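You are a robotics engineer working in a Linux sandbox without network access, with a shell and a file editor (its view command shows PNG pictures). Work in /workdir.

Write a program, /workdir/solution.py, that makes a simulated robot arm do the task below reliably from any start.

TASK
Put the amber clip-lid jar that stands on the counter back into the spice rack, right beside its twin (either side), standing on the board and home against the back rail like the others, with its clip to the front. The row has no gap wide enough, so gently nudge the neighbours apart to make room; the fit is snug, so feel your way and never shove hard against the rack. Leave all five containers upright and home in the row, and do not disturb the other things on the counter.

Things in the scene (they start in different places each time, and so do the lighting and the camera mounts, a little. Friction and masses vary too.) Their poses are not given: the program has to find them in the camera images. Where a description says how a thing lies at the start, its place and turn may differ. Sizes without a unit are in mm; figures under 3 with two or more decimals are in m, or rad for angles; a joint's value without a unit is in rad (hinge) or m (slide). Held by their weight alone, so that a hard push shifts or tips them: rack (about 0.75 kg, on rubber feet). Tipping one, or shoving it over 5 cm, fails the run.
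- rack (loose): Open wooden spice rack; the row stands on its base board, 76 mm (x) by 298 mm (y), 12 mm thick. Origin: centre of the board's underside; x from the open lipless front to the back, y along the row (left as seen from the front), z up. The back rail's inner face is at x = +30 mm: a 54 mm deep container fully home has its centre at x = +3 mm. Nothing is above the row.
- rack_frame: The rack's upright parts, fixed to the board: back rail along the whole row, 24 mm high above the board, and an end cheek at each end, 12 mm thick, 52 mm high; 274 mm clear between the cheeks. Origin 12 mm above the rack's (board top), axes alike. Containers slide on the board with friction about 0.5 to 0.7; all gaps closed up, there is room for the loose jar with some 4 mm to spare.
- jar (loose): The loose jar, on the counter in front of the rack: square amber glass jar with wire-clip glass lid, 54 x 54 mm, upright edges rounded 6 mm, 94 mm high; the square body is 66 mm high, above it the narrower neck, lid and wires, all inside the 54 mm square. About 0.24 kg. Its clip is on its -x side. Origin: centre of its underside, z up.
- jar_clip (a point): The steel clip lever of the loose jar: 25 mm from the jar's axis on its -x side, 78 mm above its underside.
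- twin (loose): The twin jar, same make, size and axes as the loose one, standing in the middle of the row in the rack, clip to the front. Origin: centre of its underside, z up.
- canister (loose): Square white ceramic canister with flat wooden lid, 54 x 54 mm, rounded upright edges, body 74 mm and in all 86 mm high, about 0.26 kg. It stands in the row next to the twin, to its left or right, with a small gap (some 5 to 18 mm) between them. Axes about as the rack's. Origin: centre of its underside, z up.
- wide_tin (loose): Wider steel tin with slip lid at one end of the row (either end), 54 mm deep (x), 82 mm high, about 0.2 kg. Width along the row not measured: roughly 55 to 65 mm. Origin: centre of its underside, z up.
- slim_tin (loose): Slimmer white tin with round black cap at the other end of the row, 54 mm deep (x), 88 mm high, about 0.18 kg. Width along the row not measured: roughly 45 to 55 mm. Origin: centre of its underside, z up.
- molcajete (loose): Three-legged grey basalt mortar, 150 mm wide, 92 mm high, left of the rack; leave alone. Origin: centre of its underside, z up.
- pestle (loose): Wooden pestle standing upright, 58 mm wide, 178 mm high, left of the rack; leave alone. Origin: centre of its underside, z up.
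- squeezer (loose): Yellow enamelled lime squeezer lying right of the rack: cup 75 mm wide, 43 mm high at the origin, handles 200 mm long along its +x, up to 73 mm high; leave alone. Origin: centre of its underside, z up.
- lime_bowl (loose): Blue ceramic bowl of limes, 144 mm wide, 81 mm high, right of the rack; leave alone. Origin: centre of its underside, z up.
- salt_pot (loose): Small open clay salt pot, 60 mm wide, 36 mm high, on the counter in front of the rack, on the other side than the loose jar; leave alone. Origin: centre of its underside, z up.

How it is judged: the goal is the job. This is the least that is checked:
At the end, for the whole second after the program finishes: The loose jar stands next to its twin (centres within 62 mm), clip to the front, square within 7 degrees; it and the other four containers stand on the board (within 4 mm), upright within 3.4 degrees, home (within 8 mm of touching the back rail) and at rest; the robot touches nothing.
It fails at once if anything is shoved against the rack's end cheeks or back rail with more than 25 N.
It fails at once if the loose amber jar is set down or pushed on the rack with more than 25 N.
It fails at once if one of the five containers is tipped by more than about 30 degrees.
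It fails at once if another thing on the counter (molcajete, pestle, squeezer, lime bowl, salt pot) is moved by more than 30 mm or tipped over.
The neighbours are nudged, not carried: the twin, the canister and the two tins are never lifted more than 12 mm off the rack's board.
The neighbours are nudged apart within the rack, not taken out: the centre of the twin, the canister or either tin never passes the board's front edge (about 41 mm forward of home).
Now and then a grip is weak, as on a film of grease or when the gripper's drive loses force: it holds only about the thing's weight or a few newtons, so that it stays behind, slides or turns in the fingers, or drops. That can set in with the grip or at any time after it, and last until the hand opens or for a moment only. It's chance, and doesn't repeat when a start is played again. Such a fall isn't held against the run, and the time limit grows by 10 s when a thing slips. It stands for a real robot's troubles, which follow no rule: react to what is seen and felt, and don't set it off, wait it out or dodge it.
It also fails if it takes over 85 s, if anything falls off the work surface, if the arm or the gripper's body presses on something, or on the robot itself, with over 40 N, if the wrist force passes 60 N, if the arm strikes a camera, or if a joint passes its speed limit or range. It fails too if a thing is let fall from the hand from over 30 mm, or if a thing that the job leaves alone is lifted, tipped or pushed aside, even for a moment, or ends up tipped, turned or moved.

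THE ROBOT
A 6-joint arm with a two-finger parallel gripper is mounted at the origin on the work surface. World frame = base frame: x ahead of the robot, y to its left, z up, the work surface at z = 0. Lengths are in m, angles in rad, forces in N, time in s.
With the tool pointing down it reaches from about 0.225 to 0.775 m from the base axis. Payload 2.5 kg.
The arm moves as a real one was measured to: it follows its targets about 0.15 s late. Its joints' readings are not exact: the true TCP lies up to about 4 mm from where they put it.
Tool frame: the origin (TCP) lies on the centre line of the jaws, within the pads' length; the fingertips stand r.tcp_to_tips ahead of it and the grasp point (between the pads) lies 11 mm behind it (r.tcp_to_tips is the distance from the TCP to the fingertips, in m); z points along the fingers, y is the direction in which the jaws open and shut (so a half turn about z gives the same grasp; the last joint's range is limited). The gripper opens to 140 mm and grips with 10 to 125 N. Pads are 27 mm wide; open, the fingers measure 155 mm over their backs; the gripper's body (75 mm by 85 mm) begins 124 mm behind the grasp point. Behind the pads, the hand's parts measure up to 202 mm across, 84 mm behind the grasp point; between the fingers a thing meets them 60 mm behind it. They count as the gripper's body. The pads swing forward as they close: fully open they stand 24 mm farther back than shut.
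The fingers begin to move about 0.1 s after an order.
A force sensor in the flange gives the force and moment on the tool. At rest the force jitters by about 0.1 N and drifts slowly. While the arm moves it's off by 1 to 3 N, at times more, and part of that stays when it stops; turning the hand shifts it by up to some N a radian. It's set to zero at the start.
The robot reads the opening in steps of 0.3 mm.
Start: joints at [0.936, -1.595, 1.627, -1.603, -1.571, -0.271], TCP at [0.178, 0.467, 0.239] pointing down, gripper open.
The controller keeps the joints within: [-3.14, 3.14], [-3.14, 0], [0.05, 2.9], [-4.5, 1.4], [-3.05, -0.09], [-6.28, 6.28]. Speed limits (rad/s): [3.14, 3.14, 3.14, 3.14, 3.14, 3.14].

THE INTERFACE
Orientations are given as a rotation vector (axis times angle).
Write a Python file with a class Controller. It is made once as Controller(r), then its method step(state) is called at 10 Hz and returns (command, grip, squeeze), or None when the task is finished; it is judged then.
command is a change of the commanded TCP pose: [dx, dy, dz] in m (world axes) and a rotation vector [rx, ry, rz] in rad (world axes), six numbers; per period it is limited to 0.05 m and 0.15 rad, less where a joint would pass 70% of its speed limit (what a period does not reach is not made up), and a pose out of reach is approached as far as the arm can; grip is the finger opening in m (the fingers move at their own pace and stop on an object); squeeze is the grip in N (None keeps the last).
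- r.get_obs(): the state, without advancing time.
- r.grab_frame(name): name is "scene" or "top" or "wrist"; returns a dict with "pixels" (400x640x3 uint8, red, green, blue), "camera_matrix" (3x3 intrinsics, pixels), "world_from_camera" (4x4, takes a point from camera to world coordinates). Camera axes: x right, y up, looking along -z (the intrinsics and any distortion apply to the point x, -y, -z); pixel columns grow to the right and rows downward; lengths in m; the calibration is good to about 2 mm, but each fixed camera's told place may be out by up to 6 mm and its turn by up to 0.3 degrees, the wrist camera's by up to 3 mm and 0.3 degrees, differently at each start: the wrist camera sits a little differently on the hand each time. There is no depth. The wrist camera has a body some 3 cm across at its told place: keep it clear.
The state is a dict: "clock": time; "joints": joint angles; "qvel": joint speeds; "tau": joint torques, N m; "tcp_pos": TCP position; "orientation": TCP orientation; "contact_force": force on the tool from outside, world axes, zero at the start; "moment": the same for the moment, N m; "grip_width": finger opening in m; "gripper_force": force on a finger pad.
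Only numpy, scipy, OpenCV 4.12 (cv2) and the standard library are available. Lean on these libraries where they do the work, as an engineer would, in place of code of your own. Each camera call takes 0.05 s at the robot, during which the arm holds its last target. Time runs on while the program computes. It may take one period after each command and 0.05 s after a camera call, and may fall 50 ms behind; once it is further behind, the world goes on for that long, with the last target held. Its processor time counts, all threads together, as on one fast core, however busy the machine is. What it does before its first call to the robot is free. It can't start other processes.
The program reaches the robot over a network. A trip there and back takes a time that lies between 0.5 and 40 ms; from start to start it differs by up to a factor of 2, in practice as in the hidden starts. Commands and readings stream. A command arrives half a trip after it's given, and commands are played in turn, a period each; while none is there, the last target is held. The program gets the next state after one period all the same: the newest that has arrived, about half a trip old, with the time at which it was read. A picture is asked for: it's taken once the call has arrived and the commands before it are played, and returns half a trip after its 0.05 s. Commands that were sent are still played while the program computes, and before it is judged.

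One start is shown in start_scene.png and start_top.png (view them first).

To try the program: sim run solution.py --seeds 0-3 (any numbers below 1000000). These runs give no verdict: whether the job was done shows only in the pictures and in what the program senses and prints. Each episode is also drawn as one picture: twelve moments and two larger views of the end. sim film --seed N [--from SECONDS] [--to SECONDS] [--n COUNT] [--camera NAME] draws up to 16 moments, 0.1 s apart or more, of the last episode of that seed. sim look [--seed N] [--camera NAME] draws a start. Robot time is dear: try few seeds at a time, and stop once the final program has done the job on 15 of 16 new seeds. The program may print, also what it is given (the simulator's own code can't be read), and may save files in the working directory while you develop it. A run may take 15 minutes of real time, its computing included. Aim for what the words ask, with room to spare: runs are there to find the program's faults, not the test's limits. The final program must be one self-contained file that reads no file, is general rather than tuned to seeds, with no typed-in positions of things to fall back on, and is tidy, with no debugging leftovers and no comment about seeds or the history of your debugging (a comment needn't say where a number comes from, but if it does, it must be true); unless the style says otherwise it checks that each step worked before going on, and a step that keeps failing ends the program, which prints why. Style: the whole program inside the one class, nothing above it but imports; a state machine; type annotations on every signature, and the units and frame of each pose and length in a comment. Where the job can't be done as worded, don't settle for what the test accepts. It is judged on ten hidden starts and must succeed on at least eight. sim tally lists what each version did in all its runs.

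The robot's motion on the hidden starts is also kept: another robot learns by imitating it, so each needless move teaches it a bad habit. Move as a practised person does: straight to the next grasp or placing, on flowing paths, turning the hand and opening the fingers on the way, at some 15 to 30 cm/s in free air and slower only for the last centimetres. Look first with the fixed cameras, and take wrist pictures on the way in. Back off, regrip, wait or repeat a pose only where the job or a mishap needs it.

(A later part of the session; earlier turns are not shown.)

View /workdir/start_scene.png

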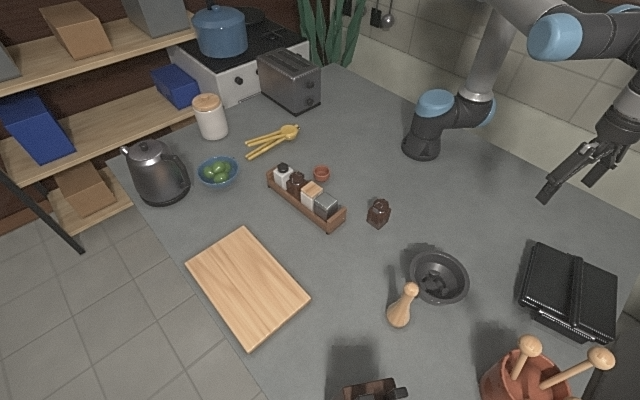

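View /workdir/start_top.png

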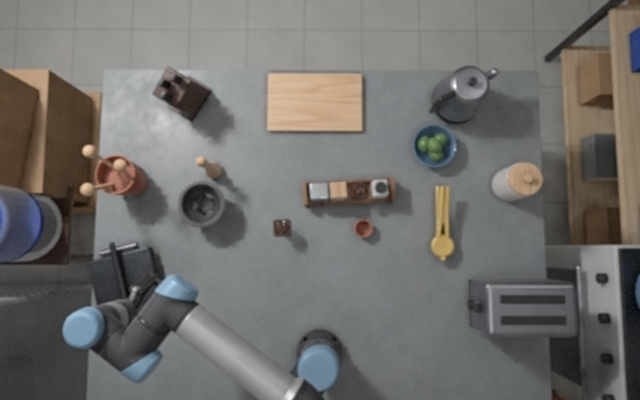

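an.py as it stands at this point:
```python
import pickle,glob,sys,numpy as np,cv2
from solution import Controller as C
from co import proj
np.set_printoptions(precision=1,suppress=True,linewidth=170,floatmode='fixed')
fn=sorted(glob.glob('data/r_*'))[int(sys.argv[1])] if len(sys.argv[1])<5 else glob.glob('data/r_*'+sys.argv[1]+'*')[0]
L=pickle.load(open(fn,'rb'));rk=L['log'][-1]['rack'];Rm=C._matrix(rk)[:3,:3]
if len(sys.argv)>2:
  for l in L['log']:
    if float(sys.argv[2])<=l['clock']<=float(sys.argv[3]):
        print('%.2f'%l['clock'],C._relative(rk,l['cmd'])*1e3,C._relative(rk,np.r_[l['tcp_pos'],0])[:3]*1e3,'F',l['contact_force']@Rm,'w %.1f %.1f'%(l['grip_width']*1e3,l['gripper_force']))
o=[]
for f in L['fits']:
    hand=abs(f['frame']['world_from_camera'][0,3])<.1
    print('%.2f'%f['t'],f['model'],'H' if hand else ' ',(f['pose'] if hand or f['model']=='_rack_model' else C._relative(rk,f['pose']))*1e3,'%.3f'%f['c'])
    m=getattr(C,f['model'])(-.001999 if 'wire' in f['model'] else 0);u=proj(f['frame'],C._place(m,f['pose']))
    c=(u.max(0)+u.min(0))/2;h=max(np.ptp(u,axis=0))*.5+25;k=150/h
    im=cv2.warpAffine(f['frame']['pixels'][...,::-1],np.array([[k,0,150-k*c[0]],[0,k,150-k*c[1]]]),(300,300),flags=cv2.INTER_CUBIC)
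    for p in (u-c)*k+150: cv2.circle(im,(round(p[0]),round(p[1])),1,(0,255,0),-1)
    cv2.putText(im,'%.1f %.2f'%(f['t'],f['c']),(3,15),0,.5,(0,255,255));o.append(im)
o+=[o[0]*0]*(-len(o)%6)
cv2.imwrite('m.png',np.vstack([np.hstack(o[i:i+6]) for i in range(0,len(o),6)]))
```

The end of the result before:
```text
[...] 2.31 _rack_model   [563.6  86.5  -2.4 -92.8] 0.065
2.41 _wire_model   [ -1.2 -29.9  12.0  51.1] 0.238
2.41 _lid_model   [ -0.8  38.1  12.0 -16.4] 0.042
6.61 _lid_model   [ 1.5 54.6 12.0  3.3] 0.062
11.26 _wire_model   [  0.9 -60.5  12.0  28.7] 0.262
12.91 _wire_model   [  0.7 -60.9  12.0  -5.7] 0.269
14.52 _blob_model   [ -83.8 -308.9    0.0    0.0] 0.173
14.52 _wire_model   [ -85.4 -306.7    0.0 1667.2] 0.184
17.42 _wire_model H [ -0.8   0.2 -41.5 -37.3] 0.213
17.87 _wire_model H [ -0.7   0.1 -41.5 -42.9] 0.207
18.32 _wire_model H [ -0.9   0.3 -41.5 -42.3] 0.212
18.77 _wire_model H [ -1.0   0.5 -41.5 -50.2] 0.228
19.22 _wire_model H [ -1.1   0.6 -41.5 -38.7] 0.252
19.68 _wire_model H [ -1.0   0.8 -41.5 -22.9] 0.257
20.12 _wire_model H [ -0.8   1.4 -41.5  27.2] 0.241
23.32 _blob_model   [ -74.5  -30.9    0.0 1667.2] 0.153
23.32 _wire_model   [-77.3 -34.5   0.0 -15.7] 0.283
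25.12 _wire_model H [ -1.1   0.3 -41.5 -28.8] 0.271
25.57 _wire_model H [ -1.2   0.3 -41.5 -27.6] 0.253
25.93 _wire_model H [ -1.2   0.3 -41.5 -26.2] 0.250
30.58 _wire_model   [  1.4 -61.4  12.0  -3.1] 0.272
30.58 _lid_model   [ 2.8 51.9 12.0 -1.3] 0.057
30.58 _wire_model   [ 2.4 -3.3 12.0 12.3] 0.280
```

```bash
cd /workdir; python3 an.py -2 4 11 | head -75;  python3 an.py -1 4 23 | grep F
```

View /workdir/pics/film_11_6.png

View /workdir/m-1.png

```text
4.01 [  1.5 -34.7  83.8   0.0] [  1.7 -34.5 119.6] F [-1.3  0.5 -0.1] w 72.0 0.0
4.11 [  1.5 -34.7  70.3   0.0] [  1.7 -34.7 104.6] F [-2.1 -0.7  0.4] w 72.0 0.0
4.21 [  1.5 -34.7  60.3   0.0] [  1.7 -34.7  89.7] F [-1.7  0.5  0.8] w 72.0 0.0
4.31 [  1.5 -34.7  55.2   0.0] [  1.5 -34.7  75.9] F [-1.4  1.2  0.3] w 72.0 0.0
4.41 [  1.5 -34.7  53.5   0.0] [  1.4 -34.6  65.0] F [-1.5  0.8 -0.7] w 72.0 0.0
4.51 [  1.5 -34.7  53.5   0.0] [  1.3 -34.6  58.1] F [-1.5 -0.4  0.1] w 72.0 0.0
4.61 [  1.5 -34.7  53.5   0.0] [  1.4 -34.6  54.9] F [-1.4 -0.1  0.3] w 72.0 0.0
4.71 [  1.5 -34.7  53.5   0.0] [  1.4 -34.6  53.9] F [-1.8  0.1  0.3] w 72.0 0.0
4.81 [  1.5 -34.7  53.5   0.0] [  1.5 -34.7  53.8] F [-0.3 -1.0  0.9] w 53.5 20.4
4.91 [  1.5 -34.7  53.5   0.0] [  1.6 -34.7  53.8] F [-1.7  0.4  3.1] w 53.5 20.8
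5.01 [  1.5 -39.3  53.5   0.0] [  1.6 -34.7  53.8] F [-1.7  0.6  2.8] w 53.5 20.8
5.11 [  1.5 -41.7  53.5   0.0] [  1.6 -35.1  53.8] F [-0.9  1.4  2.3] w 53.5 20.8
5.21 [  1.5 -42.8  53.5   0.0] [  1.6 -37.8  53.8] F [-1.5  1.1  2.6] w 53.5 20.8
5.31 [  1.5 -43.5  53.5   0.0] [  1.6 -40.4  53.8] F [-1.3  1.9  2.8] w 53.5 20.8
5.41 [  1.5 -44.2  53.5   0.0] [  1.7 -42.0  53.8] F [-1.6  2.1  3.1] w 53.5 20.8
5.51 [  1.5 -44.9  53.5   0.0] [  1.6 -43.0  53.8] F [-1.5  1.7  3.6] w 53.5 20.8
5.61 [  1.5 -45.6  53.5   0.0] [  1.6 -43.8  53.8] F [-1.6  1.7  3.5] w 53.5 20.8
5.71 [  1.5 -46.3  53.5   0.0] [  1.7 -44.5  53.8] F [-1.2  1.9  3.1] w 53.5 20.8
5.81 [  1.5 -47.0  53.5   0.0] [  1.6 -45.2  53.8] F [-1.7  1.6  3.2] w 53.5 20.8
5.91 [  1.5 -47.7  53.5   0.0] [  1.6 -46.0  53.8] F [-1.1  1.9  3.2] w 53.5 20.8
6.01 [  1.5 -48.4  53.5   0.0] [  1.7 -46.6  53.8] F [-1.2  2.0  2.6] w 53.5 20.8
6.11 [  1.5 -49.1  53.5   0.0] [  1.6 -47.3  53.8] F [-1.6  2.1  3.3] w 53.5 20.8
6.21 [  1.5 -49.8  53.5   0.0] [  1.7 -48.0  53.8] F [-1.2  2.2  3.4] w 53.5 20.8
6.31 [  1.5 -50.5  53.5   0.0] [  1.7 -48.7  53.8] F [-1.3  2.0  2.8] w 53.5 20.8
6.41 [  1.5 -51.2  53.5   0.0] [  1.6 -49.4  53.8] F [-1.6  3.7  3.2] w 53.5 20.8
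6.51 [  1.5 -49.3  53.5   0.0] [  1.7 -49.6  53.8] F [-1.7  7.3  4.6] w 53.5 20.8
6.61 [  1.5 -49.3  53.5   0.0] [  1.7 -49.6  53.8] F [-1.7  7.7  4.6] w 53.5 20.7
6.71 [  1.5 -49.3  53.5   0.0] [  1.7 -49.3  53.8] F [-1.4  3.0  3.1] w 53.5 20.7
6.81 [  1.5 -47.7  53.5   0.0] [  1.5 -49.4  53.6] F [-1.1  0.7  0.1] w 71.7 0.0
6.97 [  1.5 -42.8  53.5   0.0] [  1.5 -49.1  53.5] F [-1.2  0.4  0.4] w 72.0 0.0
7.07 [  1.5 -33.1  53.5   0.0] [  1.5 -47.7  53.5] F [-1.6  0.4  0.6] w 72.0 0.0
7.17 [  1.5 -20.2  53.5   0.0] [  1.5 -43.7  53.5] F [-1.1 -1.2  0.4] w 72.0 0.0
7.27 [ 1.5 -5.6 53.5  0.0] [  1.5 -35.7  53.5] F [-1.3  0.1  0.0] w 72.0 0.0
7.37 [ 1.5  8.9 53.5  0.0] [  1.6 -24.3  53.5] F [-1.4 -0.5  1.1] w 72.0 0.0
7.47 [ 1.5 21.9 53.5  0.0] [  1.6 -10.8  53.5] F [-0.7 -1.4  0.6] w 72.0 0.0
7.57 [ 1.5 31.6 53.5  0.0] [ 1.6  3.3 53.5] F [-1.8 -1.4 -0.2] w 72.0 0.0
7.67 [ 1.5 36.4 53.5  0.0] [ 1.6 16.4 53.6] F [-0.5  0.8 -0.0] w 72.0 0.0
7.77 [ 1.5 38.0 53.5  0.0] [ 1.6 26.9 53.6] F [-0.9  0.2  0.8] w 72.0 0.0
7.87 [ 1.5 38.0 53.5  0.0] [ 1.5 33.6 53.5] F [-1.4  0.4  1.1] w 72.0 0.0
7.97 [ 1.5 38.0 53.5  0.0] [ 1.5 36.7 53.6] F [-1.1  0.0  0.4] w 72.0 0.0
8.07 [ 1.5 38.0 53.5  0.0] [ 1.5 37.7 53.6] F [-1.5 -0.4 -0.2] w 72.0 0.0
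8.17 [ 1.5 38.0 53.5  0.0] [ 1.6 38.0 53.7] F [-1.9 -0.7 -1.3] w 53.5 21.0
8.27 [ 1.5 38.0 53.5  0.0] [ 1.5 38.0 53.7] F [-1.4 -0.8  1.8] w 53.5 21.4
8.37 [ 1.5 43.0 53.5  0.0] [ 1.5 38.0 53.7] F [-1.5 -0.7  1.6] w 53.5 21.4
8.47 [ 1.5 48.0 53.5  0.0] [ 1.5 38.4 53.7] F [-1.7 -1.7  0.9] w 53.5 21.4
8.57 [ 1.5 53.0 53.5  0.0] [ 1.5 41.6 53.7] F [-1.2 -0.4  1.7] w 53.5 21.4
8.67 [ 1.5 56.8 53.5  0.0] [ 1.6 46.1 53.7] F [-1.2 -1.1  1.4] w 53.5 21.4
8.77 [ 1.5 58.7 53.5  0.0] [ 1.6 50.8 53.7] F [-1.3 -1.2  1.5] w 53.5 21.4
8.87 [ 1.5 59.6 53.5  0.0] [ 1.5 54.8 53.7] F [-1.3 -1.6  1.7] w 53.5 21.4
8.97 [ 1.5 60.3 53.5  0.0] [ 1.5 57.4 53.6] F [-0.8 -0.8  1.2] w 53.5 21.4
9.07 [ 1.5 61.0 53.5  0.0] [ 1.5 58.8 53.7] F [-0.9 -0.7  0.9] w 53.5 21.4
9.17 [ 1.5 61.7 53.5  0.0] [ 1.6 59.8 53.6] F [-1.0 -1.5  1.3] w 53.5 21.4
9.27 [ 1.5 62.4 53.5  0.0] [ 1.5 60.5 53.7] F [-0.9 -2.1  0.8] w 53.5 21.4
9.37 [ 1.5 63.1 53.5  0.0] [ 1.6 61.2 53.6] F [-0.6 -1.9  0.9] w 53.5 21.4
9.47 [ 1.5 63.8 53.5  0.0] [ 1.6 61.9 53.7] F [-1.0 -2.1  1.0] w 53.5 21.4
9.57 [ 1.5 64.5 53.5  0.0] [ 1.6 62.6 53.7] F [-0.5 -1.5  1.1] w 53.5 21.4
9.67 [ 1.5 65.2 53.5  0.0] [ 1.6 63.3 53.7] F [-0.4 -2.1  1.2] w 53.5 21.4
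9.77 [ 1.5 65.9 53.5  0.0] [ 1.5 64.0 53.7] F [-1.2 -1.7  1.0] w 53.5 21.4
9.87 [ 1.5 66.6 53.5  0.0] [ 1.6 64.7 53.7] F [-1.4 -2.8  0.6] w 53.5 21.4
9.97 [ 1.5 67.3 53.5  0.0] [ 1.6 64.9 53.7] F [-1.4 -6.6  0.6] w 53.5 21.3
10.07 [ 1.5 68.0 53.5  0.0] [ 1.6 65.3 53.7] F [-1.5 -6.8  0.7] w 53.5 21.3
10.17 [ 1.5 68.7 53.5  0.0] [ 1.6 66.0 53.7] F [-1.5 -6.6  0.9] w 53.5 21.3
10.27 [ 1.5 69.4 53.5  0.0] [ 1.5 66.7 53.7] F [-1.1 -6.6  0.4] w 53.5 21.3
10.37 [ 1.5 70.1 53.5  0.0] [ 1.6 67.4 53.7] F [-1.8 -6.8  0.3] w 53.5 21.3
10.47 [ 1.5 70.1 53.5  0.0] [ 1.6 68.1 53.7] F [-1.4 -6.7  0.6] w 53.5 21.3
10.57 [ 1.5 70.1 53.5  0.0] [ 1.6 68.7 53.7] F [-1.1 -7.0  0.6] w 53.5 21.3
10.67 [ 1.5 70.1 53.5  0.0] [ 1.5 69.9 53.5] F [-1.5 -0.2  0.3] w 71.7 0.0
10.82 [ 1.5 70.2 53.5  0.0] [ 1.5 70.1 53.5] F [-1.6  0.1  0.7] w 72.0 0.0
10.92 [ 1.5 70.2 53.5  0.0] [ 1.5 70.1 53.5] F [-1.6  0.2  0.5] w 72.0 0.0
0.00 _rack_model   [ 617.9 -104.3    0.0  -45.9] 0.017
3.01 _rack_model   [ 619.9 -102.3    0.7  -49.9] 0.066
3.11 _wire_model   [ -0.1 -34.7  12.0  37.4] 0.232
3.11 _lid_model   [-2.0 38.0 12.0 25.3] 0.043
6.81 _wire_model   [  0.1 -48.5  12.0  11.4] 0.270
10.67 _lid_model   [ 0.6 70.3 12.0 -8.3] 0.048
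4.01 [ 1.5 38.1 53.5  0.0] [ 1.4 38.1 55.0] F [ 0.3 -0.8  0.0] w 72.0 0.0
4.11 [ 1.5 38.1 53.5  0.0] [ 1.4 38.1 53.9] F [-0.2 -0.5  0.8] w 72.0 0.0
4.21 [ 1.5 38.1 53.5  0.0] [ 1.6 38.1 53.8] F [-0.2 -2.1 -0.3] w 53.5 21.0
4.31 [ 1.5 38.1 53.5  0.0] [ 1.6 38.1 53.8] F [-1.2 -1.1  3.2] w 53.5 21.4
4.41 [ 1.5 41.1 53.5  0.0] [ 1.6 38.1 53.8] F [-1.0 -0.6  3.3] w 53.5 21.4
4.51 [ 1.5 42.5 53.5  0.0] [ 1.6 38.3 53.8] F [-1.0 -2.0  2.7] w 53.5 21.4
4.61 [ 1.5 43.3 53.5  0.0] [ 1.7 40.0 53.8] F [ 0.0 -1.9  2.2] w 53.5 21.4
4.71 [ 1.5 44.0 53.5  0.0] [ 1.7 41.6 53.8] F [-0.0 -1.7  2.8] w 53.5 21.4
4.81 [ 1.5 44.7 53.5  0.0] [ 1.7 42.7 53.8] F [-0.3 -1.8  2.1] w 53.5 21.4
4.91 [ 1.5 45.4 53.5  0.0] [ 1.7 43.5 53.8] F [-0.3 -2.4  1.9] w 53.5 21.4
5.01 [ 1.5 46.1 53.5  0.0] [ 1.7 44.2 53.7] F [-0.2 -2.5  2.7] w 53.5 21.4
5.11 [ 1.5 46.8 53.5  0.0] [ 1.7 44.9 53.7] F [ 0.1 -2.0  2.7] w 53.5 21.4
5.21 [ 1.5 47.5 53.5  0.0] [ 1.7 45.6 53.8] F [-0.2 -2.4  3.1] w 53.5 21.4
5.31 [ 1.5 48.2 53.5  0.0] [ 1.7 46.3 53.8] F [ 0.5 -2.8  2.2] w 53.5 21.4
5.41 [ 1.5 48.9 53.5  0.0] [ 1.7 47.0 53.8] F [ 0.5 -2.1  2.4] w 53.5 21.4
5.51 [ 1.5 49.6 53.5  0.0] [ 1.7 47.7 53.7] F [ 0.2 -2.8  2.4] w 53.5 21.4
5.61 [ 1.5 50.3 53.5  0.0] [ 1.7 48.4 53.8] F [ 0.1 -2.9  1.5] w 53.5 21.4
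5.71 [ 1.5 51.0 53.5  0.0] [ 1.7 49.1 53.8] F [ 0.2 -3.1  2.9] w 53.5 21.4
5.81 [ 1.5 51.7 53.5  0.0] [ 1.7 49.8 53.7] F [-0.0 -3.2  2.8] w 53.5 21.4
5.91 [ 1.5 52.4 53.5  0.0] [ 1.7 50.5 53.8] F [-0.3 -2.8  2.9] w 53.5 21.4
6.01 [ 1.5 53.1 53.5  0.0] [ 1.7 51.2 53.8] F [ 0.3 -2.5  2.3] w 53.5 21.4
6.11 [ 1.5 53.8 53.5  0.0] [ 1.7 51.9 53.8] F [ 0.0 -2.9  2.2] w 53.5 21.4
6.21 [ 1.5 54.5 53.5  0.0] [ 1.7 52.3 53.8] F [-0.4 -6.3  2.8] w 53.5 21.5
6.31 [ 1.5 52.2 53.5  0.0] [ 1.7 52.5 53.7] F [ -0.8 -10.5   3.7] w 53.5 21.6
6.41 [ 1.5 52.2 53.5  0.0] [ 1.8 52.8 53.8] F [-0.1 -7.9  3.1] w 53.5 21.5
6.51 [ 1.5 52.2 53.5  0.0] [ 1.8 52.5 53.8] F [ 0.9 -1.6  1.3] w 53.5 21.3
6.61 [ 1.5 50.3 53.5  0.0] [ 1.5 52.3 53.6] F [-0.0 -0.9 -0.3] w 71.7 0.0
6.76 [ 1.5 44.9 53.5  0.0] [ 1.5 52.0 53.5] F [-0.1 -1.2 -0.3] w 72.0 0.0
6.86 [ 1.5 33.9 53.5  0.0] [ 1.5 50.4 53.6] F [-0.1  0.4 -0.7] w 72.0 0.0
6.96 [ 1.5 19.3 53.5  0.0] [ 1.5 45.8 53.5] F [ 0.1  0.7 -0.6] w 72.0 0.0
7.06 [ 1.5  2.9 53.5  0.0] [ 1.6 36.8 53.6] F [-0.5  0.6  0.7] w 72.0 0.0
7.16 [  1.5 -11.7  53.5   0.0] [ 1.6 24.0 53.5] F [-1.6 -0.2  0.4] w 72.0 0.0
7.26 [  1.5 -22.6  53.5   0.0] [ 1.7  8.9 53.6] F [ 0.0 -1.6  0.4] w 72.0 0.0
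7.36 [  1.5 -28.1  53.5   0.0] [ 1.7 -5.6 53.6] F [-0.1  0.0  0.6] w 72.0 0.0
7.46 [  1.5 -29.9  53.5   0.0] [  1.6 -17.4  53.5] F [ 0.4 -1.7  0.2] w 72.0 0.0
7.56 [  1.5 -29.9  53.5   0.0] [  1.6 -24.8  53.5] F [-0.2 -0.7  0.4] w 72.0 0.0
7.66 [  1.5 -29.9  53.5   0.0] [  1.5 -28.4  53.5] F [-0.3 -0.6 -0.2] w 72.0 0.0
7.76 [  1.5 -29.9  53.5   0.0] [  1.5 -29.6  53.6] F [-0.2 -0.3 -0.3] w 72.0 0.0
7.86 [  1.5 -29.9  53.5   0.0] [  1.7 -29.8  53.7] F [ 0.8 -1.5 -0.8] w 53.5 20.6
7.96 [  1.5 -29.9  53.5   0.0] [  1.7 -29.8  53.7] F [-0.5  0.0  1.1] w 53.5 20.9
8.06 [  1.5 -34.9  53.5   0.0] [  1.6 -29.8  53.7] F [-0.2  0.4  1.3] w 53.5 20.8
8.16 [  1.5 -39.9  53.5   0.0] [  1.6 -30.4  53.7] F [-0.4  0.8  1.5] w 53.5 20.8
8.26 [  1.5 -44.9  53.5   0.0] [  1.6 -33.6  53.7] F [0.0 1.7 1.7] w 53.5 20.8
8.36 [  1.5 -49.7  53.5   0.0] [  1.6 -38.1  53.7] F [0.4 1.0 2.0] w 53.5 20.8
8.46 [  1.5 -52.0  53.5   0.0] [  1.6 -42.9  53.7] F [0.1 1.2 1.1] w 53.5 20.8
8.56 [  1.5 -53.2  53.5   0.0] [  1.6 -47.5  53.7] F [0.4 2.1 1.5] w 53.5 20.8
8.66 [  1.5 -53.9  53.5   0.0] [  1.6 -50.6  53.7] F [-0.4  1.0  1.7] w 53.5 20.8
8.76 [  1.5 -54.6  53.5   0.0] [  1.6 -52.4  53.7] F [0.3 0.6 2.2] w 53.5 20.8
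8.86 [  1.5 -55.3  53.5   0.0] [  1.6 -53.4  53.7] F [-0.6  0.8  1.8] w 53.5 20.8
8.96 [  1.5 -56.0  53.5   0.0] [  1.6 -54.2  53.7] F [-0.6  0.9  2.3] w 53.5 20.8
9.06 [  1.5 -56.7  53.5   0.0] [  1.6 -54.9  53.7] F [-0.4  1.0  2.0] w 53.5 20.8
9.16 [  1.5 -57.4  53.5   0.0] [  1.6 -55.6  53.7] F [-0.5  1.5  2.4] w 53.5 20.8
9.26 [  1.5 -58.1  53.5   0.0] [  1.6 -56.3  53.7] F [-0.1  0.8  2.4] w 53.5 20.8
9.36 [  1.5 -58.8  53.5   0.0] [  1.6 -57.0  53.7] F [0.2 1.3 2.5] w 53.5 20.8
9.46 [  1.5 -59.5  53.5   0.0] [  1.6 -57.7  53.7] F [-0.3  1.4  2.3] w 53.5 20.8
9.56 [  1.5 -60.2  53.5   0.0] [  1.6 -58.4  53.7] F [-0.1  0.7  2.4] w 53.5 20.8
9.66 [  1.5 -60.9  53.5   0.0] [  1.6 -59.1  53.7] F [-0.1  0.8  2.8] w 53.5 20.8
9.76 [  1.5 -61.6  53.5   0.0] [  1.6 -59.8  53.7] F [-0.0  1.1  2.4] w 53.5 20.8
9.86 [  1.5 -62.3  53.5   0.0] [  1.6 -60.5  53.7] F [0.1 1.2 2.3] w 53.5 20.8
9.96 [  1.5 -63.0  53.5   0.0] [  1.6 -61.2  53.7] F [-0.1  1.2  1.9] w 53.5 20.8
10.06 [  1.5 -63.7  53.5   0.0] [  1.6 -61.7  53.6] F [0.5 2.1 0.6] w 53.5 20.7
10.16 [  1.5 -64.4  53.5   0.0] [  1.6 -62.4  53.6] F [0.4 2.4 0.2] w 53.5 20.7
10.26 [  1.5 -65.1  53.5   0.0] [  1.6 -63.1  53.6] F [ 0.4  2.3 -0.2] w 53.5 20.7
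10.36 [  1.5 -65.8  53.5   0.0] [  1.6 -63.8  53.6] F [0.5 2.5 0.0] w 53.5 20.7
10.46 [  1.5 -66.5  53.5   0.0] [  1.5 -64.5  53.6] F [0.1 2.7 0.0] w 53.5 20.7
10.56 [  1.5 -67.2  53.5   0.0] [  1.5 -65.2  53.6] F [0.4 2.5 0.2] w 53.5 20.7
10.66 [  1.5 -67.9  53.5   0.0] [  1.6 -65.9  53.6] F [ 0.4  2.4 -0.3] w 53.5 20.7
10.76 [  1.5 -68.6  53.5   0.0] [  1.6 -66.6  53.6] F [0.7 2.5 0.6] w 53.5 20.7
10.86 [  1.5 -69.3  53.5   0.0] [  1.5 -67.3  53.6] F [0.3 3.0 0.1] w 53.5 20.7
10.96 [  1.5 -70.0  53.5   0.0] [  1.6 -68.0  53.6] F [0.2 2.7 0.8] w 53.5 20.7
11.06 [  1.5 -70.0  53.5   0.0] [  1.5 -68.7  53.6] F [0.5 2.3 0.5] w 53.5 20.8
11.16 [  1.5 -70.0  53.5   0.0] [  1.5 -69.3  53.6] F [0.5 2.7 0.0] w 53.5 20.9
11.26 [  1.5 -69.0  53.5   0.0] [  1.5 -69.9  53.5] F [ 0.0 -0.2 -0.0] w 71.7 0.0
11.41 [  1.5 -66.9  53.5   0.0] [  1.5 -69.9  53.6] F [ 0.1 -0.0  0.3] w 72.0 0.0
11.51 [  1.5 -63.7  53.5   0.0] [  1.5 -69.1  53.5] F [-0.2 -0.4 -0.3] w 72.0 0.0
11.61 [  1.5 -61.6  53.5   0.0] [  1.5 -67.4  53.5] F [0.5 0.0 0.3] w 72.0 0.0
11.71 [  1.5 -60.5  53.5   0.0] [  1.5 -64.8  53.5] F [-0.3 -0.8  0.3] w 72.0 0.0
11.81 [  1.5 -60.5  53.5   0.0] [  1.5 -62.6  53.6] F [-1.1 -1.2 -0.5] w 72.0 0.0
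11.91 [  1.5 -60.5  53.5   0.0] [  1.5 -61.2  53.6] F [-0.5 -1.3 -0.2] w 72.0 0.0
12.01 [  1.5 -60.5  53.5   0.0] [  1.5 -60.7  53.6] F [-0.3 -0.4 -0.2] w 72.0 0.0
12.11 [  1.5 -60.5  53.5   0.0] [  1.6 -60.6  53.7] F [ 1.4 -0.8  0.1] w 53.5 20.6
12.21 [  1.5 -60.5  53.5   0.0] [  1.6 -60.6  53.7] F [ 0.1 -1.2  1.0] w 53.5 20.9
12.31 [  1.5 -61.2  53.5   0.0] [  1.6 -60.6  53.7] F [ 0.4 -1.1  1.1] w 53.5 20.9
12.41 [  1.5 -61.9  53.5   0.0] [  1.6 -60.7  53.7] F [-0.0 -0.7  1.3] w 53.5 20.9
12.51 [  1.5 -62.6  53.5   0.0] [  1.6 -60.8  53.7] F [-0.5  2.3  1.4] w 53.5 20.9
12.61 [  1.5 -60.6  53.5   0.0] [  1.6 -60.9  53.7] F [-0.3  6.4  1.8] w 53.5 21.0
12.71 [  1.5 -60.6  53.5   0.0] [  1.6 -60.9  53.7] F [-0.8  6.5  1.8] w 53.5 21.0
12.81 [  1.5 -60.6  53.5   0.0] [  1.6 -60.7  53.7] F [-0.4  1.8  1.9] w 53.5 20.9
12.91 [  1.5 -60.6  55.9   0.0] [  1.5 -60.7  53.6] F [-0.1 -0.7 -0.4] w 71.7 0.0
13.07 [  1.5 -60.6  62.9   0.0] [  1.4 -60.6  53.8] F [-0.3 -0.9 -0.2] w 72.0 0.0
13.17 [  1.5 -60.6  76.8   0.0] [  1.4 -60.6  55.8] F [-0.7 -0.2 -1.4] w 72.0 0.0
13.27 [  1.5 -60.6  95.5   0.0] [  1.4 -60.6  61.6] F [-1.2 -0.2 -2.3] w 72.0 0.0
13.37 [ -0.4 -63.4 114.7   0.0] [  1.4 -60.7  72.9] F [-0.3  0.3 -1.2] w 72.0 0.0
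13.47 [ -6.1 -71.5 130.5   0.0] [  1.4 -61.0  89.2] F [-0.3 -0.2  0.4] w 72.0 0.0
13.57 [-17.4 -87.9 141.2   0.0] [ -0.0 -63.4 107.2] F [-1.2  0.1  2.1] w 72.0 0.0
13.67 [ -32.6 -109.7  148.4    0.0] [ -4.7 -70.3 123.6] F [-0.2 -0.1 -0.4] w 72.0 0.0
13.77 [ -49.6 -134.2  154.0    0.0] [-14.0 -83.9 136.1] F [0.5 0.2 0.4] w 72.0 0.0
13.87 [ -64.7 -159.5  158.9    0.0] [ -27.3 -103.3  145.1] F [-0.7 -0.6  1.1] w 72.0 0.0
13.97 [ -76.1 -186.0  162.8    0.0] [ -42.8 -126.3  151.7] F [ 0.6 -0.1  1.0] w 72.0 0.0
14.07 [ -81.7 -214.7  165.1    0.0] [ -57.8 -151.0  157.1] F [-1.2 -0.4 -1.3] w 72.0 0.0
14.17 [ -83.6 -244.7  166.2    0.0] [ -69.9 -176.9  161.2] F [-2.7  0.5  1.3] w 72.0 0.0
14.27 [ -83.6 -271.9  166.7    0.0] [ -77.4 -204.6  164.0] F [-0.6  0.1 -0.9] w 72.0 0.0
14.37 [ -83.6 -292.4  167.1    0.0] [ -81.1 -233.3  165.6] F [-0.0 -1.0 -0.5] w 72.0 0.0
14.52 [ -83.7 -302.6  167.1   14.2] [ -83.0 -267.0  166.5] F [-1.0  0.9  0.5] w 72.0 0.0
14.62 [ -83.7 -306.0  166.5   57.0] [ -83.3 -284.3  167.0] F [ 0.4 -0.9  0.7] w 72.0 0.0
14.72 [ -83.8 -306.1  165.1  142.5] [ -83.5 -296.8  166.9] F [ 0.3 -0.5  0.4] w 72.0 0.0
14.82 [ -83.9 -306.1  163.2  256.5] [ -83.6 -303.2  166.5] F [-0.6 -1.8  0.2] w 72.0 0.0
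14.92 [ -84.1 -306.2  161.1  384.7] [ -83.7 -305.4  165.4] F [ 0.4 -0.7 -0.0] w 72.0 0.0
15.02 [ -84.2 -306.2  159.0  513.0] [ -83.8 -305.9  163.8] F [-0.0  0.8  1.2] w 72.0 0.0
15.12 [ -84.3 -306.3  156.9  641.2] [ -84.0 -306.1  161.8] F [-1.3 -0.6 -0.1] w 72.0 0.0
15.22 [ -84.5 -306.3  154.7  769.5] [ -84.1 -306.2  159.8] F [-2.6 -1.8  0.4] w 72.0 0.0
15.32 [ -84.6 -306.4  152.6  897.7] [ -84.3 -306.3  157.7] F [-0.5 -2.3 -1.1] w 72.0 0.0
15.42 [ -84.7 -306.4  150.5 1026.0] [ -84.4 -306.3  155.5] F [-0.7 -2.1 -0.3] w 72.0 0.0
15.52 [ -84.9 -306.5  148.4 1154.2] [ -84.6 -306.4  153.4] F [-2.0 -2.3 -1.4] w 72.0 0.0
15.62 [ -85.0 -306.5  146.3 1282.5] [ -84.7 -306.4  151.3] F [-1.4 -1.5 -1.1] w 72.0 0.0
15.72 [ -85.2 -306.6  144.2 1410.7] [ -84.8 -306.5  149.2] F [-0.8 -2.3 -0.6] w 72.0 0.0
15.82 [ -85.3 -306.6  140.8 1524.7] [ -85.0 -306.5  147.1] F [-0.2 -3.8 -0.1] w 72.0 0.0
15.92 [ -85.4 -306.7  134.7 1610.2] [ -85.1 -306.6  144.9] F [-2.4 -3.6  0.2] w 72.0 0.0
16.02 [ -85.4 -306.7  124.6 1653.0] [ -85.2 -306.6  141.6] F [-0.7 -3.6  0.6] w 72.0 0.0
16.12 [ -85.4 -306.7  111.9 1667.2] [ -85.2 -306.7  136.2] F [-0.4 -4.0  1.3] w 72.0 0.0
16.22 [ -85.4 -306.7   97.8 1667.2] [ -85.2 -306.8  127.5] F [-0.1 -4.1  0.5] w 72.0 0.0
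16.32 [ -85.4 -306.7   83.7 1667.2] [ -85.2 -306.8  116.0] F [-0.0 -4.1  0.6] w 72.0 0.0
16.42 [ -85.4 -306.7   69.7 1667.2] [ -85.2 -306.8  102.9] F [-0.0 -4.7  1.1] w 72.0 0.0
16.52 [ -85.4 -306.7   57.2 1667.2] [ -85.2 -306.8   89.0] F [-0.3 -3.8  0.7] w 72.0 0.0
16.62 [ -85.4 -306.7   47.8 1667.2] [ -85.3 -306.8   75.1] F [-0.4 -3.6 -0.5] w 72.0 0.0
16.72 [ -85.4 -306.7   43.1 1667.2] [ -85.4 -306.8   62.4] F [-0.4 -3.5 -0.0] w 72.0 0.0
16.82 [ -85.4 -306.7   41.5 1667.2] [ -85.5 -306.7   52.3] F [-1.5 -3.9  0.5] w 72.0 0.0
16.92 [ -85.4 -306.7   41.5 1667.2] [ -85.5 -306.7   46.0] F [-0.3 -4.1 -0.1] w 72.0 0.0
17.02 [ -85.4 -306.7   41.5 1667.2] [ -85.5 -306.6   42.8] F [-0.6 -3.2  0.6] w 72.0 0.0
17.12 [ -85.4 -306.7   41.5 1667.2] [ -85.5 -306.7   41.9] F [-0.6 -4.1  0.1] w 72.0 0.0
17.22 [ -85.4 -306.7   41.5 1667.2] [ -85.2 -306.8   41.9] F [ 3.7 -8.0  2.0] w 52.8 41.9
17.32 [ -85.4 -306.7   41.5 1667.2] [ -85.2 -306.9   41.9] F [-0.7 -3.4  4.7] w 52.8 42.4
17.42 [ -85.4 -306.7   43.7 1667.2] [ -85.2 -306.9   41.9] F [-1.1 -3.5  4.8] w 52.8 42.5
17.57 [ -85.6 -306.7   47.9 1651.8] [ -85.3 -306.8   42.0] F [-0.6 -3.8 -2.5] w 52.8 41.8
17.67 [ -86.0 -306.7   54.2 1605.5] [ -85.6 -306.5   43.2] F [-0.9 -3.7 -3.2] w 52.8 41.8
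17.77 [ -87.1 -306.7   58.4 1512.9] [ -85.8 -306.5   46.6] F [-0.3 -2.9 -4.4] w 52.8 41.8
17.87 [ -88.5 -306.7   60.5 1389.4] [ -86.1 -306.6   51.7] F [-0.3 -4.9 -4.1] w 52.8 41.8
18.02 [ -90.1 -306.7   60.5 1250.4] [ -87.1 -306.7   57.4] F [ 0.2 -3.2 -1.6] w 52.8 41.8
18.12 [ -91.7 -306.8   60.5 1111.5] [ -88.2 -306.6   59.3] F [-0.1 -3.0 -2.0] w 52.8 41.8
18.22 [ -93.0 -304.6   60.5  978.7] [ -89.6 -306.6   60.1] F [-1.9 -4.2 -2.4] w 52.8 41.8
18.32 [ -93.9 -298.1   60.5  858.3] [ -91.2 -306.4   60.3] F [-2.3 -2.6 -2.2] w 52.8 41.8
18.47 [ -94.2 -285.0   60.5  756.4] [ -92.9 -304.2   60.4] F [ 0.6 -3.1 -2.6] w 52.8 41.7
18.57 [ -93.9 -267.5   60.5  666.9] [ -93.7 -298.9   60.3] F [ 0.8 -2.8 -3.1] w 52.8 41.7
18.67 [ -93.4 -247.8   60.5  583.5] [ -94.0 -288.3   60.4] F [-0.8 -3.5 -4.1] w 52.8 41.7
18.77 [ -92.9 -228.2   60.5  500.2] [ -93.8 -272.9   60.4] F [ 0.5 -3.2 -1.9] w 52.8 41.7
18.92 [ -92.4 -208.5   60.5  416.8] [ -93.4 -250.3   60.4] F [-2.0 -2.1 -2.5] w 52.8 41.8
19.02 [ -91.9 -188.8   60.5  333.4] [ -93.0 -234.2   60.3] F [-1.2 -0.3 -2.7] w 52.8 41.7
19.12 [ -91.5 -169.2   60.5  250.1] [ -92.4 -215.6   60.4] F [-1.0 -1.2 -3.7] w 52.8 41.7
19.22 [ -91.0 -149.5   60.5  166.7] [ -91.9 -196.2   60.4] F [ 0.7 -1.8 -2.4] w 52.8 41.7
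19.38 [ -90.1 -129.6   60.5   92.6] [ -91.5 -171.4   60.4] F [ 0.3 -1.5 -2.7] w 52.8 41.7
19.48 [ -88.6 -109.4   60.5   37.0] [ -91.0 -155.5   60.3] F [-0.3 -0.3 -2.2] w 52.8 41.7
19.57 [-86.1 -88.6  60.5   9.3] [ -90.1 -136.8   60.4] F [ 0.2 -0.8 -3.2] w 52.8 41.7
19.68 [-82.8 -67.4  60.5  -0.0] [ -88.7 -117.0   60.4] F [-0.5  1.0 -3.5] w 52.8 41.7
19.82 [-79.2 -46.1  60.5  -0.0] [-86.2 -91.6  60.4] F [ 0.1 -1.4 -2.5] w 52.8 41.7
19.93 [-76.0 -27.1  60.5  -0.0] [-83.6 -74.2  60.4] F [ 0.3 -1.4 -2.6] w 52.8 41.7
20.02 [-73.6 -12.8  60.5  -0.0] [-80.3 -54.3  60.4] F [-0.4 -0.8 -0.8] w 52.8 41.7
20.12 [-73.8 -14.1  60.5  -0.0] [-77.2 -35.2  60.5] F [-1.2 -1.3 -2.0] w 52.8 41.7
20.27 [-74.4 -17.8  60.5  -0.0] [-74.4 -17.1  60.4] F [ 0.0  0.7 -2.8] w 52.8 41.7
20.38 [-75.4 -24.0  60.5  -0.0] [-74.2 -15.1  60.4] F [-0.5  0.0 -2.2] w 52.8 41.7
20.48 [-76.4 -30.3  60.5  -0.0] [-74.5 -17.3  60.3] F [-0.4  0.5 -2.0] w 52.8 41.7
20.57 [-77.0 -34.0  60.5  -0.0] [-75.3 -22.2  60.4] F [ 0.6  0.2 -2.2] w 52.8 41.7
20.68 [-77.2 -35.2  60.5  -0.0] [-76.1 -27.7  60.4] F [-0.3 -1.6 -2.9] w 52.8 41.7
20.77 [-77.2 -35.2  58.5  -0.0] [-76.8 -32.0  60.4] F [-0.1 -0.9 -2.8] w 52.8 41.7
20.88 [-77.2 -35.2  56.5  -0.0] [-77.1 -34.2  60.2] F [ 0.1 -1.0 -2.0] w 52.8 41.7
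20.98 [-77.2 -35.2  54.5  -0.0] [-77.2 -35.0  58.9] F [-0.4 -0.7 -1.8] w 52.8 41.7
21.07 [-77.2 -35.2  52.5  -0.0] [-77.3 -35.2  57.1] F [ 0.1 -1.1 -2.1] w 52.8 41.7
21.18 [-77.2 -35.2  50.5  -0.0] [-77.3 -35.2  55.1] F [ 0.6 -0.9 -0.8] w 52.8 41.7
21.27 [-77.2 -35.2  48.5  -0.0] [-77.3 -35.3  53.1] F [ 0.3 -0.8 -0.9] w 52.8 41.7
21.38 [-77.2 -35.2  46.5  -0.0] [-77.3 -35.2  51.1] F [ 0.5  0.3 -1.3] w 52.8 41.7
21.48 [-77.2 -35.2  44.5  -0.0] [-77.3 -35.3  49.1] F [ 0.4 -0.7 -1.8] w 52.8 41.7
21.57 [-77.2 -35.2  42.5  -0.0] [-77.3 -35.3  47.1] F [-0.4 -0.2 -1.5] w 52.8 41.7
21.68 [-77.2 -35.2  40.5  -0.0] [-77.3 -35.3  45.1] F [-0.1 -0.3 -1.7] w 52.8 41.7
21.77 [-77.2 -35.2  38.5  -0.0] [-77.3 -35.2  43.1] F [-0.3 -0.7 -1.3] w 52.8 41.7
21.88 [-77.2 -35.2  42.0  -0.0] [-76.7 -35.3  41.7] F [-3.5  0.5 20.7] w 52.8 43.9
21.98 [-77.2 -35.2  42.0  -0.0] [-75.8 -35.4  41.7] F [-5.0 -0.0 30.1] w 52.8 44.8
22.07 [-77.2 -35.2  42.0  -0.0] [-76.4 -35.3  41.9] F [ 1.4 -0.5  4.2] w 52.8 42.4
22.18 [-77.2 -35.2  42.0  -0.0] [-77.1 -35.3  41.9] F [-0.2 -0.2 -0.1] w 71.4 0.0
22.27 [-77.2 -35.2  44.2  -0.0] [-77.1 -35.3  42.0] F [-0.3 -0.2  0.2] w 72.0 0.0
22.38 [-77.2 -35.2  50.5  -0.0] [-77.2 -35.3  42.2] F [-0.4  0.2  0.2] w 72.0 0.0
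22.48 [-77.2 -35.2  63.2  -0.0] [-77.3 -35.2  44.1] F [-0.7 -0.5 -0.5] w 72.0 0.0
22.57 [-77.2 -35.2  80.2  -0.0] [-77.4 -35.3  49.3] F [ 0.2 -1.3 -0.9] w 72.0 0.0
22.68 [-77.2 -35.2  99.3  -0.0] [-77.2 -35.3  59.7] F [-0.4  0.0 -0.9] w 72.0 0.0
22.77 [-77.2 -35.2 119.5  -0.0] [-77.1 -35.3  74.6] F [-0.1 -0.4 -0.6] w 72.0 0.0
22.88 [-77.2 -35.2 138.9  -0.0] [-76.9 -35.3  92.4] F [-1.3 -0.9 -1.2] w 72.0 0.0
22.98 [-77.2 -35.1 155.3  -0.0] [-76.8 -35.3 111.8] F [-0.2 -0.0 -1.7] w 72.0 0.0
```

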